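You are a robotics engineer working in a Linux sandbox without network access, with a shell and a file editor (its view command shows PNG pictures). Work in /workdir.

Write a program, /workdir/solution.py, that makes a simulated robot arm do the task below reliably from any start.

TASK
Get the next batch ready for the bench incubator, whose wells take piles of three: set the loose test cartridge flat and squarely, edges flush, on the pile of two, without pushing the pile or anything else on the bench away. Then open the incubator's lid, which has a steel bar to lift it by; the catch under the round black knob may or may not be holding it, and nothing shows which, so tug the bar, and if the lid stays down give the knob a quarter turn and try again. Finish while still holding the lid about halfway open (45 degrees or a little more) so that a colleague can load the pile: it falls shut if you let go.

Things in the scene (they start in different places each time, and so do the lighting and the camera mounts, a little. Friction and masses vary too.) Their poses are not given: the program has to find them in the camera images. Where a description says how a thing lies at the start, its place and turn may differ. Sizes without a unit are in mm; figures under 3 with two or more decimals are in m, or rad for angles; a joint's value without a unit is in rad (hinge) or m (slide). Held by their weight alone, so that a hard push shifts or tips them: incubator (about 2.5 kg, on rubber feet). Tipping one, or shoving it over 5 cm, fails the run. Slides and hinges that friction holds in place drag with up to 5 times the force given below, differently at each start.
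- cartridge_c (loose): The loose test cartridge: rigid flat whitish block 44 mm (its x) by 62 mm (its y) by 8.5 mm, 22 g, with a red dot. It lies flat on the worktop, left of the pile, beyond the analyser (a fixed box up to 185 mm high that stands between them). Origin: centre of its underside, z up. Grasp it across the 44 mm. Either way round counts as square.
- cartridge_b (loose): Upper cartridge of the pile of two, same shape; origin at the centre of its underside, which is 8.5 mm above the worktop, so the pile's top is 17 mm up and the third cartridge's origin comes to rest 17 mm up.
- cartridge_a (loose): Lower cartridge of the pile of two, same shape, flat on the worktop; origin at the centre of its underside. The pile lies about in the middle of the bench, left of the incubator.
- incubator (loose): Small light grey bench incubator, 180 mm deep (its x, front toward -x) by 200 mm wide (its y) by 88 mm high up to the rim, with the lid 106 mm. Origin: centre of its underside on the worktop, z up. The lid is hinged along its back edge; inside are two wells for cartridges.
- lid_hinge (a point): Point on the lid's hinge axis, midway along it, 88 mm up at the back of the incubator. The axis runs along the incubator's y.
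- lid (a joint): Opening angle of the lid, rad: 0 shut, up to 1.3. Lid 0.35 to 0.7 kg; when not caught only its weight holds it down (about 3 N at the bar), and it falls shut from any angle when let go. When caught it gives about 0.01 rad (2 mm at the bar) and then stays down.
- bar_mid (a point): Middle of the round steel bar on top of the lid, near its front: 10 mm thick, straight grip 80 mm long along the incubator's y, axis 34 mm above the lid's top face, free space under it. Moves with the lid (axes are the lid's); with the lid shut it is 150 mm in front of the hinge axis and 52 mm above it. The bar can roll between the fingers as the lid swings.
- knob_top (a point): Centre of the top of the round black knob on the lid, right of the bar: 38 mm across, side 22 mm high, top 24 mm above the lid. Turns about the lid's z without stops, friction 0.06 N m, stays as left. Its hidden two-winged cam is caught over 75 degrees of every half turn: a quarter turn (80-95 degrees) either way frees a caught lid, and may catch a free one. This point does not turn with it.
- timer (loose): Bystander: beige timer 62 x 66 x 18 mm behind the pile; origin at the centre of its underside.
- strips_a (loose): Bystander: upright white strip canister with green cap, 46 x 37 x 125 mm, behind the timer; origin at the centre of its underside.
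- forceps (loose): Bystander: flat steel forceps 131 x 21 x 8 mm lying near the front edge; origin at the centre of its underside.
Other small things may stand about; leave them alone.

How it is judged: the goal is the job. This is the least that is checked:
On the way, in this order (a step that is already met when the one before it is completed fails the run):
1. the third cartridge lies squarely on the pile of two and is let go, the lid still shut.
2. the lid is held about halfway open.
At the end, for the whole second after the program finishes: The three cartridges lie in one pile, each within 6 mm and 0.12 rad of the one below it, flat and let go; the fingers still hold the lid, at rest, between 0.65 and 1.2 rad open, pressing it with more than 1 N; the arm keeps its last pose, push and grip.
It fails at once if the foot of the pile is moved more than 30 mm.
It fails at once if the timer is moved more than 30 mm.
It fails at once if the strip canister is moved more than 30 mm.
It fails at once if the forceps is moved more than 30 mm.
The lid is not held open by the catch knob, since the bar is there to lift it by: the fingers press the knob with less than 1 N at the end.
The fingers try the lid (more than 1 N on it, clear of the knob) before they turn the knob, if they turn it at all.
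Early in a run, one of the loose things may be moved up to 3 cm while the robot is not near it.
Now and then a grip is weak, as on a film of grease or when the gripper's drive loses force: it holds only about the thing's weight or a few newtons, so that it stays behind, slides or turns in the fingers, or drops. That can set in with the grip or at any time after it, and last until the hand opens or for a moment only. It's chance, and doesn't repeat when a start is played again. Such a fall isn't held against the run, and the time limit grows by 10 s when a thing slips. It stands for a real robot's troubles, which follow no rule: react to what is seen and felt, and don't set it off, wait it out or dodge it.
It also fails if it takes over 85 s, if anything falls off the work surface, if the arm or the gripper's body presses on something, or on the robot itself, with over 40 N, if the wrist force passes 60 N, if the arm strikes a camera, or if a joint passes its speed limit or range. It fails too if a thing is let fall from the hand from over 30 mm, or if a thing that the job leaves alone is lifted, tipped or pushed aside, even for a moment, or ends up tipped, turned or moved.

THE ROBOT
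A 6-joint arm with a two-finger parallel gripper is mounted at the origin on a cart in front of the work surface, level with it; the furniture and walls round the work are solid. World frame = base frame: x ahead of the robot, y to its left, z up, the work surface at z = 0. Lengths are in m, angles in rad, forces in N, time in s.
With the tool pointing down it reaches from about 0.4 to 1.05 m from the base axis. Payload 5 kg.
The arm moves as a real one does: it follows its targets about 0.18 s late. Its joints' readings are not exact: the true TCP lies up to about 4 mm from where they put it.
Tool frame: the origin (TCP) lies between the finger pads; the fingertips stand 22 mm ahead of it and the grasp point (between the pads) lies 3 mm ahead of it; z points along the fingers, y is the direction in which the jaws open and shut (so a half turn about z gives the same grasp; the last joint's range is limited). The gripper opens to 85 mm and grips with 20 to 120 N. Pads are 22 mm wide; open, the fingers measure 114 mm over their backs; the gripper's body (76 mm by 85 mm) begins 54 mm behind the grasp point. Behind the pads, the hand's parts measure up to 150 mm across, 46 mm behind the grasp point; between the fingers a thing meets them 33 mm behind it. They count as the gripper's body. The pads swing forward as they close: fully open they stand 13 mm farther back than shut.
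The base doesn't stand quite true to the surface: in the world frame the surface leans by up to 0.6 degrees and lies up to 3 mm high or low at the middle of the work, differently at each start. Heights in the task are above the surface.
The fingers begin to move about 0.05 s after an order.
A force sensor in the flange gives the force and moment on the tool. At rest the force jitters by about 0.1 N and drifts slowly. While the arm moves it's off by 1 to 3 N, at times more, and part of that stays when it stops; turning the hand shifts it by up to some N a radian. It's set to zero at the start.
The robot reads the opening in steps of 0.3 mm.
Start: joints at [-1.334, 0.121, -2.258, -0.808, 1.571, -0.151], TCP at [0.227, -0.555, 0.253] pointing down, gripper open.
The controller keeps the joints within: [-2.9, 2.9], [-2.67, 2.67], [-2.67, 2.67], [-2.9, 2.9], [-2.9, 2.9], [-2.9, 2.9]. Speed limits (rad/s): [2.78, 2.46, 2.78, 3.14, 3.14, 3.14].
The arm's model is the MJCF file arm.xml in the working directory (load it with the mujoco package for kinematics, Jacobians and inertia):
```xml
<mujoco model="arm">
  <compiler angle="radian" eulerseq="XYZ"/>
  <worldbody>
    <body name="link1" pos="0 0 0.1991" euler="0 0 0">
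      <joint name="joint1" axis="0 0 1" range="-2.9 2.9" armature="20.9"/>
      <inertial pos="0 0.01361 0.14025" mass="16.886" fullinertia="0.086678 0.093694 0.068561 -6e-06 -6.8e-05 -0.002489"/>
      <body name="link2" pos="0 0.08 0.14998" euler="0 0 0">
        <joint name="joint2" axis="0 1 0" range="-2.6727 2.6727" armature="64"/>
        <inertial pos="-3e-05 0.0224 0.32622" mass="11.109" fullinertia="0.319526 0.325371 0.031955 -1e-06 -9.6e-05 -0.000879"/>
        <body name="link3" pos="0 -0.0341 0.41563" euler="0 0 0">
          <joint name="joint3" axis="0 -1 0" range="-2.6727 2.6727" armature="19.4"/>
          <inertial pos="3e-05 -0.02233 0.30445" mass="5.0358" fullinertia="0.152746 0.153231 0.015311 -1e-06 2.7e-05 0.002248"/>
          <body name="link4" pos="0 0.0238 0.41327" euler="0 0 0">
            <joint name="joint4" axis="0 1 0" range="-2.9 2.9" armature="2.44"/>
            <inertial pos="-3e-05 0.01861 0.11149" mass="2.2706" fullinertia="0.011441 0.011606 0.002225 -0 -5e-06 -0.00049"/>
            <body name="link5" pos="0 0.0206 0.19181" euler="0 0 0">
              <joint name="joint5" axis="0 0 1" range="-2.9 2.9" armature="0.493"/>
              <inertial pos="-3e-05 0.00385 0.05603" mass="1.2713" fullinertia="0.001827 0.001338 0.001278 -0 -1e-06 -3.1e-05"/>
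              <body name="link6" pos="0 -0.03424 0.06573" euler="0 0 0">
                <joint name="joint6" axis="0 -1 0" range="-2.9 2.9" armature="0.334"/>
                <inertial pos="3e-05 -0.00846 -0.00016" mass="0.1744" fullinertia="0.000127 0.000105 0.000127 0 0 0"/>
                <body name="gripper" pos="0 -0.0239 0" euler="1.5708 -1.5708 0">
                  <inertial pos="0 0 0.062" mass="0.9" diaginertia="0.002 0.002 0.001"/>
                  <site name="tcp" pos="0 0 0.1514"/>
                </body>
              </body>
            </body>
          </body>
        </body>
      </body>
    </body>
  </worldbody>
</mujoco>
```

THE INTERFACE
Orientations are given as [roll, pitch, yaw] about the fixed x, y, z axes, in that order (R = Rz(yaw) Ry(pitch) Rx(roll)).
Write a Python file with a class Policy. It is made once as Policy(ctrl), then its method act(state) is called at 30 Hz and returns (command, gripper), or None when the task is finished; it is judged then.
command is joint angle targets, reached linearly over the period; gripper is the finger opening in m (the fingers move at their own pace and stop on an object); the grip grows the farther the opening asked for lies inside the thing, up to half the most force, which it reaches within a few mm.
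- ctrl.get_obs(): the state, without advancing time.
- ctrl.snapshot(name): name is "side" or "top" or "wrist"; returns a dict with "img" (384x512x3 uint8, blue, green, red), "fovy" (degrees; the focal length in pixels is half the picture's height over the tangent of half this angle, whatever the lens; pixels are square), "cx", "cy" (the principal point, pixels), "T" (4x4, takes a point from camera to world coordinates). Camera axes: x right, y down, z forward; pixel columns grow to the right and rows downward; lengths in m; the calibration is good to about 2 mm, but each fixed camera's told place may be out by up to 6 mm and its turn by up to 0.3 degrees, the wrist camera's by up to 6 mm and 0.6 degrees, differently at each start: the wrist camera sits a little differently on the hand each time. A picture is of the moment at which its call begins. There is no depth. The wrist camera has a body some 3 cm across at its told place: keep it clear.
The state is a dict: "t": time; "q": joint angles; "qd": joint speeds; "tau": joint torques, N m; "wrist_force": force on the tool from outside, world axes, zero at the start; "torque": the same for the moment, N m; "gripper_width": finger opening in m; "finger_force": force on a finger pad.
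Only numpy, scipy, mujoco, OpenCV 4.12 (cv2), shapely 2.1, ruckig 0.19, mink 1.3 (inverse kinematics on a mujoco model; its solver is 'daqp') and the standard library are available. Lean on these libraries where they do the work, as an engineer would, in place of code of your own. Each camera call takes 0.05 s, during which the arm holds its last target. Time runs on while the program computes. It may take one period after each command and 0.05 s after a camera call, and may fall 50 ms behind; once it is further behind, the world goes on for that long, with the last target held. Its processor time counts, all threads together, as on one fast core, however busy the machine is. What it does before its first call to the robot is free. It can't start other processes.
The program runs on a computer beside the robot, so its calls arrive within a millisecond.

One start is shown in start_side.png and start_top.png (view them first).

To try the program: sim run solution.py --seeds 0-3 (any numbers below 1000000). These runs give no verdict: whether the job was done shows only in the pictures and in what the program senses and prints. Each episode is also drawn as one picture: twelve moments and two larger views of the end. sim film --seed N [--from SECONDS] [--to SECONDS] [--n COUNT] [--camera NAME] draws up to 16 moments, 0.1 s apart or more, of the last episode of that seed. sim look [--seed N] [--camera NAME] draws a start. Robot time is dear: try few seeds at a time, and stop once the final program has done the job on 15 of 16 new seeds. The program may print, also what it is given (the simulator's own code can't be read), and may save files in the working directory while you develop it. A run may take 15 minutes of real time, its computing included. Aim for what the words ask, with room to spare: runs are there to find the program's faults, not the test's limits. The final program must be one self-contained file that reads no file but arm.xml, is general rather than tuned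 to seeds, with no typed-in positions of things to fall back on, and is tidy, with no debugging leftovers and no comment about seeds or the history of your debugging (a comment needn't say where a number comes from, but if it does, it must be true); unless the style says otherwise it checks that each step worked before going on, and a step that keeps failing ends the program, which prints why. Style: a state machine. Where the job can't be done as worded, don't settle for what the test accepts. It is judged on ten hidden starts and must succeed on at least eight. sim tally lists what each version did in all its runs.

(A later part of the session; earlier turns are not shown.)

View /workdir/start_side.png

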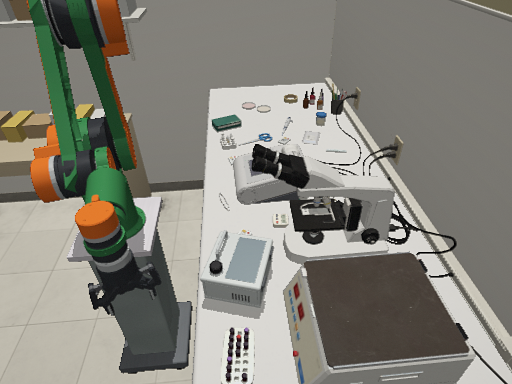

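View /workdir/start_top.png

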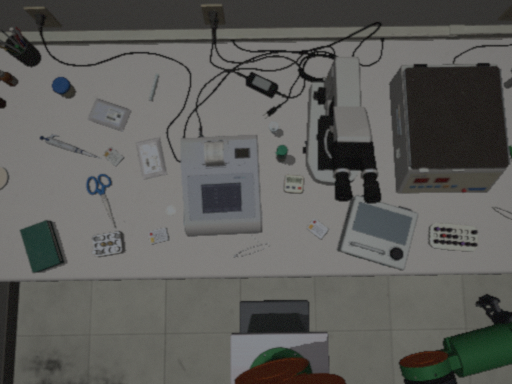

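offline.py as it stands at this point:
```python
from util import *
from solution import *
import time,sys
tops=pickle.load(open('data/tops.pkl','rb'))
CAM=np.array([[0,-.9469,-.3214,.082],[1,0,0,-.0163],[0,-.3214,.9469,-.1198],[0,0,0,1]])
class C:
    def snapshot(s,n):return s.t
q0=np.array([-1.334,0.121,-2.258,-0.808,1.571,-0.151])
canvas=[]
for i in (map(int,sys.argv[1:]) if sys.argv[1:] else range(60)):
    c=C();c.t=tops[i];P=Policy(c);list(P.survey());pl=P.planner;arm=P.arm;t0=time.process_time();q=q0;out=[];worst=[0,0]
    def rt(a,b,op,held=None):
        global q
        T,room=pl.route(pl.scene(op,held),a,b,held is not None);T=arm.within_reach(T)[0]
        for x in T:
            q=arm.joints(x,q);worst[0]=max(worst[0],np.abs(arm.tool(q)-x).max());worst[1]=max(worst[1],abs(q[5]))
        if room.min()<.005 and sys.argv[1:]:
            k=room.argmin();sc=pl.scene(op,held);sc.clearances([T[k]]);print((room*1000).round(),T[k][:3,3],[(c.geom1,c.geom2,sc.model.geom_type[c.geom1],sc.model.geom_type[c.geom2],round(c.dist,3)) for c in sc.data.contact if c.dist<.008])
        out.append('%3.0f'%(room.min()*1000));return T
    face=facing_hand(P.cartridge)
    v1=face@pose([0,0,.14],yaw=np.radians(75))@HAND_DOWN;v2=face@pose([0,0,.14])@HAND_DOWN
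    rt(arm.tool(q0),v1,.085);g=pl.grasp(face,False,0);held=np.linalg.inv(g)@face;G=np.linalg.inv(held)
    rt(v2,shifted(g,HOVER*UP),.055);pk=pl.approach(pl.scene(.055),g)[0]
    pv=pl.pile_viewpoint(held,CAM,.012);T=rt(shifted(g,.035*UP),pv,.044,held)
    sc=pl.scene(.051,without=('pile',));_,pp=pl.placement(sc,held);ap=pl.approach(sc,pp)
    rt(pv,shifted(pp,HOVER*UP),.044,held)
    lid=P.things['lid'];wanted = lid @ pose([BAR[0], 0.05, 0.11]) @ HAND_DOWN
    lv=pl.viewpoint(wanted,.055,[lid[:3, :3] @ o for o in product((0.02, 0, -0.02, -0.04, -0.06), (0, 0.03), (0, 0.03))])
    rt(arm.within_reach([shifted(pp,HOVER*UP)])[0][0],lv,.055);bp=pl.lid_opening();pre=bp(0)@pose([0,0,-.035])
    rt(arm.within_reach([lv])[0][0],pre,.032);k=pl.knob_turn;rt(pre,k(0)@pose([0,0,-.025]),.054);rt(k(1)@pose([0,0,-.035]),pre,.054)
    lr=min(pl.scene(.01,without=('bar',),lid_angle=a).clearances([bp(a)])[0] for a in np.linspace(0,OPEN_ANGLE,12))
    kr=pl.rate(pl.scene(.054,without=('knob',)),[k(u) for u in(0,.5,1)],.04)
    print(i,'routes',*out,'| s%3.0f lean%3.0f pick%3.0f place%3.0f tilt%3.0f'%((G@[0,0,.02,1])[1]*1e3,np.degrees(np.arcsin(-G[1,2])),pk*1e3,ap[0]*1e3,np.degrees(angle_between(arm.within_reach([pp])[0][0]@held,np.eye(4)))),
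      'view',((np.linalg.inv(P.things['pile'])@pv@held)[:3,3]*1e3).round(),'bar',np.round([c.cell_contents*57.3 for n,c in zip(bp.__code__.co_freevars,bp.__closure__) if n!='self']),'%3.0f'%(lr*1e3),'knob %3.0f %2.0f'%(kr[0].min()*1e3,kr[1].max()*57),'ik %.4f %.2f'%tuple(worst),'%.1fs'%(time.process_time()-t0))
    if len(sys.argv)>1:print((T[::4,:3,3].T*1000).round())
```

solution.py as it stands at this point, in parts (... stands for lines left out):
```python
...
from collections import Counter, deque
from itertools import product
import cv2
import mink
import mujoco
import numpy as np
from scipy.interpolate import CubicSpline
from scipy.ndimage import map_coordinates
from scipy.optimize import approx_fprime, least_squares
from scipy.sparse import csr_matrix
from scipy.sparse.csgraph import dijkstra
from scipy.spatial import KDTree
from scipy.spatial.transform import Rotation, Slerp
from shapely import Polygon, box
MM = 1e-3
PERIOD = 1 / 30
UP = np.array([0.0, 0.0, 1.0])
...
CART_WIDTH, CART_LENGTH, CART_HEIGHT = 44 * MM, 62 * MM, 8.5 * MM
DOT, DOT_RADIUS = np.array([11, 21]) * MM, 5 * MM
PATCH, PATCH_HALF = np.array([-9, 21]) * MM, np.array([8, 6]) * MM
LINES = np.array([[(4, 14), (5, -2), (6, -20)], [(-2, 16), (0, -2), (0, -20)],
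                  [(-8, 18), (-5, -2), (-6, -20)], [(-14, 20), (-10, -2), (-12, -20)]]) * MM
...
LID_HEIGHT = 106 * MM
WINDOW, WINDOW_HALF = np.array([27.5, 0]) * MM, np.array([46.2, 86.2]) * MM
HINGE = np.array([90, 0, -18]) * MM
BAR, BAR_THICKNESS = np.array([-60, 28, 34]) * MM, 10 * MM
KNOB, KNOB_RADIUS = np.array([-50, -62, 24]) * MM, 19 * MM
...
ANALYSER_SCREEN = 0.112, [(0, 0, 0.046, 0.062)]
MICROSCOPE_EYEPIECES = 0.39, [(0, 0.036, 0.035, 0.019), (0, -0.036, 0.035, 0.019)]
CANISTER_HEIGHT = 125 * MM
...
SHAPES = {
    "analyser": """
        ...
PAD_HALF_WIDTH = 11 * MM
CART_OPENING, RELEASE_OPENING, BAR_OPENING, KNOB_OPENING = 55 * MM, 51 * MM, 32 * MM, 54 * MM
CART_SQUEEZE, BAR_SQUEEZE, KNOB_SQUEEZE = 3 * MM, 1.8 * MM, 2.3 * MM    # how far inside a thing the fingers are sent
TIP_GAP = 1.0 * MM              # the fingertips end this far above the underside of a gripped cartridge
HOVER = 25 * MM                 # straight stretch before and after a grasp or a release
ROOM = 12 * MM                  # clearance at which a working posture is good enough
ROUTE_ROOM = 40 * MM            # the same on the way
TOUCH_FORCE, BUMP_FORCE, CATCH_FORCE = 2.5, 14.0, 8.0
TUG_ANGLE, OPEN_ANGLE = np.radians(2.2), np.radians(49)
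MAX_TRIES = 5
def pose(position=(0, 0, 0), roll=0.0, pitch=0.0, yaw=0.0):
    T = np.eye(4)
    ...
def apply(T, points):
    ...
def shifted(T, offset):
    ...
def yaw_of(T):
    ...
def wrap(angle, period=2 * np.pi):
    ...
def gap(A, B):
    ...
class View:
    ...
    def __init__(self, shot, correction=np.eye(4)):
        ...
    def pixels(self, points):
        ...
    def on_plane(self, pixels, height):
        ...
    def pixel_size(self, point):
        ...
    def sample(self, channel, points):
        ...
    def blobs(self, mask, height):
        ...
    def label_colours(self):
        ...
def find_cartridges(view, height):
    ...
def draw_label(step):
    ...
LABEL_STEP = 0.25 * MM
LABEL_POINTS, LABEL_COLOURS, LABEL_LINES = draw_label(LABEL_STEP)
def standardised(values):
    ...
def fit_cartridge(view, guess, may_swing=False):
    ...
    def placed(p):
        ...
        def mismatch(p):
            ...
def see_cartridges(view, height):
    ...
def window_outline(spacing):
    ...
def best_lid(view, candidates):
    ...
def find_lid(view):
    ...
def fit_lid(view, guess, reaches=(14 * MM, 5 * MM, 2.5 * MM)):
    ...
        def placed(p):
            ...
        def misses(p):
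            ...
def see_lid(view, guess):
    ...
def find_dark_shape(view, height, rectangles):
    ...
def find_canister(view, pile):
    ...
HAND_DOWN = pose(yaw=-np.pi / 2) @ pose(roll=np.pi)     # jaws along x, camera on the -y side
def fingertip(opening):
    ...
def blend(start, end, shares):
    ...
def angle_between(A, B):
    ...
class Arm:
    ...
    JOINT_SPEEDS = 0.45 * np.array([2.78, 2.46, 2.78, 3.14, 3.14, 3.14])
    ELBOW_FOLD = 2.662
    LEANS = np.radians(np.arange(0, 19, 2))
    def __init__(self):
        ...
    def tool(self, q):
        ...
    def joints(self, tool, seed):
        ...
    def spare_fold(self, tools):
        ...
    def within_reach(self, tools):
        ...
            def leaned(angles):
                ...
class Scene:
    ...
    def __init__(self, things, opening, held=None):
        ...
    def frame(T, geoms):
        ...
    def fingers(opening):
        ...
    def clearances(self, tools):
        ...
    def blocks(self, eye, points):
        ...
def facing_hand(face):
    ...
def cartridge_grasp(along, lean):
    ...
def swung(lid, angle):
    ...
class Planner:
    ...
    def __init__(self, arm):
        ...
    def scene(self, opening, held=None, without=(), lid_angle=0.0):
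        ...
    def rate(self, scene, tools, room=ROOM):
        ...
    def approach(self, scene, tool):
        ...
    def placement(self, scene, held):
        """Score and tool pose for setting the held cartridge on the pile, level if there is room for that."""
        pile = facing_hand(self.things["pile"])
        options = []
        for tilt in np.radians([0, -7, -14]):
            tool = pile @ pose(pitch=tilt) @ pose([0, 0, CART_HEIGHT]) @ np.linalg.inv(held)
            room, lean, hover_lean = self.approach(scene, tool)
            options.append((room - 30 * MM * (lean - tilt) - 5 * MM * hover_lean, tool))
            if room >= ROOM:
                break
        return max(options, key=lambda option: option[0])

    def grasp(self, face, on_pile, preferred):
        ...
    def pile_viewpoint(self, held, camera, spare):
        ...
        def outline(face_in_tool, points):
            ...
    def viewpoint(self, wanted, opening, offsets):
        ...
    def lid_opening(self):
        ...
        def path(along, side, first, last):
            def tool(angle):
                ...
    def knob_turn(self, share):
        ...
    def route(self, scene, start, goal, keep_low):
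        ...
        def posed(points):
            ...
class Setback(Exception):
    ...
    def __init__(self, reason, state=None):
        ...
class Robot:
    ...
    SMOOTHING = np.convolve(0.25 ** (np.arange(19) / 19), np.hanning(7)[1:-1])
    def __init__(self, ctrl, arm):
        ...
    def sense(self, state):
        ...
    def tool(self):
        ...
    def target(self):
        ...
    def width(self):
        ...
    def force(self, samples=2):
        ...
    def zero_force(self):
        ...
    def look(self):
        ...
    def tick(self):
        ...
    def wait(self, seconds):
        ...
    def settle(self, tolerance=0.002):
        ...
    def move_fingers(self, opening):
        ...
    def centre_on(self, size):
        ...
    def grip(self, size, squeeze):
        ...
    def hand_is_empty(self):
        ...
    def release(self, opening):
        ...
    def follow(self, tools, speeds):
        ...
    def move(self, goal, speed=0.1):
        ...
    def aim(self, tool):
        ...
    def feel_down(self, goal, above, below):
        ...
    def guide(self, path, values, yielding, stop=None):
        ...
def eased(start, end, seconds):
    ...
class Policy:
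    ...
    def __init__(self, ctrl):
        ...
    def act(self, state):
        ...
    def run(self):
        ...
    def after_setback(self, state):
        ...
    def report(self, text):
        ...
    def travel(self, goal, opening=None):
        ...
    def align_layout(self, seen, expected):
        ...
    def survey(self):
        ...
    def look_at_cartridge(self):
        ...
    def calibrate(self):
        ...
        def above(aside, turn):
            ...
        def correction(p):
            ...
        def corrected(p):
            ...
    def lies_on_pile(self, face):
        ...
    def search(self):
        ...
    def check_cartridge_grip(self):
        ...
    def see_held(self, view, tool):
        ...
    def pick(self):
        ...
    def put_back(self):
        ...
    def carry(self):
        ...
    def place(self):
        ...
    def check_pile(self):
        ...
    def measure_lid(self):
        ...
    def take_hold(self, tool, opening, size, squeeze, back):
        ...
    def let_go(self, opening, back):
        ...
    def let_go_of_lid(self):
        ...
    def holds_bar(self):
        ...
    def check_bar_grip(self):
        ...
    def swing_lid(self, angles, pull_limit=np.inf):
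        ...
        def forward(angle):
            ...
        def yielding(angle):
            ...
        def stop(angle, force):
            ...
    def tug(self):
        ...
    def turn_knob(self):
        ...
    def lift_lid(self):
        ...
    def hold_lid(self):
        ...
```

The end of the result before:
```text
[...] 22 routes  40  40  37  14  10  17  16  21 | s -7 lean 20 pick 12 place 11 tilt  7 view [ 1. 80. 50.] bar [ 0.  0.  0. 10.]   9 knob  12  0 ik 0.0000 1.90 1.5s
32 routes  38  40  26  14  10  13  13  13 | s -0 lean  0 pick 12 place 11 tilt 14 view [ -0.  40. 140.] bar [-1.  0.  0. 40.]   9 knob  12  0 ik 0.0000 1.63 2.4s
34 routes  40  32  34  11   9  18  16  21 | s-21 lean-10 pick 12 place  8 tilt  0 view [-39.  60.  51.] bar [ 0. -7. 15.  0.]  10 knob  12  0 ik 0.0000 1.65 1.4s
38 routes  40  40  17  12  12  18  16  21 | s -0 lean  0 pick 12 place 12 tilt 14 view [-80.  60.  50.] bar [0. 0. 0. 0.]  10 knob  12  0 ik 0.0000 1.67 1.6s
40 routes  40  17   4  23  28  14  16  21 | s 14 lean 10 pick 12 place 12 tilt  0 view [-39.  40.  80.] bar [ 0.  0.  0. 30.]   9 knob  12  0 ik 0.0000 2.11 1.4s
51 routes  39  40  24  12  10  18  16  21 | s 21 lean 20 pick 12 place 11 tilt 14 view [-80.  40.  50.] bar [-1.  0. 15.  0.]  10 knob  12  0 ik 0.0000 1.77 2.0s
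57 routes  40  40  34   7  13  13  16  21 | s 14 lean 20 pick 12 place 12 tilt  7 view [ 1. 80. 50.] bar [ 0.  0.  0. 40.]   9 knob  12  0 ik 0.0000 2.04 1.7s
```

```bash
cd /workdir; sed -i 's/room - 30 \* MM \* (lean - tilt)/room - 45 * MM * (lean - tilt)/' solution.py; sed -i 's/room.min()<.005 and/room.min()<.008 and/' offline.py; python3 offline.py 1 16 57 | sed 's/np.int32//g' | cut -c1-250
```

```text
[27. 30. 33. 34. 35. 34. 32. 28. 27. 24. 23. 16.  6.] [0.4549 0.0065 0.0629] [(36, 1, (3), (5), 0.006), (36, 1, (3), (5), 0.006)]
1 routes  36  40  27   6  18  13  16  21 | s-21 lean  0 pick 12 place 12 tilt  0 view [-39.  80.  50.] bar [-1.  0. 15. 40.]   7 knob  12  0 ik 0.0000 2.04 1.7s
[[555. 510. 469. 431. 411. 409. 409. 409. 409. 409. 409.]
 [414. 389. 381. 361. 322. 282. 242. 202. 162. 122.  82.]
 [ 56.  59.  59.  60.  79.  98.  99.  99.  99.  98.  79.]]
[40. 40. 35. 28. 22. 12.  1.] [0.4272 0.0954 0.0657] [(36, 1, (3), (5), 0.001), (36, 1, (3), (5), 0.001)]
16 routes  38  40  34   1  11  13  16  21 | s 21 lean 20 pick 12 place 10 tilt  0 view [-40.  40.  77.] bar [ 0.  0.  0. 40.]   9 knob  12  0 ik 0.0000 1.67 1.8s
[[545. 513. 474. 434. 395. 375. 374. 374. 374. 375. 376.]
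 [460. 425. 405. 396. 364. 324. 284. 244. 204. 164. 124.]
 [ 59.  52.  52.  52.  52.  52.  52.  52.  53.  72.  98.]]
[40. 37. 36. 33. 28. 18.  7.] [0.424  0.0839 0.0653] [(36, 1, (3), (5), 0.007), (36, 1, (3), (5), 0.007)]
57 routes  40  40  34   7  13  13  16  21 | s 14 lean 20 pick 12 place 12 tilt  7 view [ 1. 80. 50.] bar [ 0.  0.  0. 40.]   9 knob  12  0 ik 0.0000 2.04 1.8s
[[547. 511. 471. 431. 399. 391. 391. 391. 391. 391.]
 [401. 397. 397. 389. 357. 317. 277. 237. 197. 157.]
 [ 59.  62.  62.  62.  62.  62.  62.  62.  63.  82.]]
```

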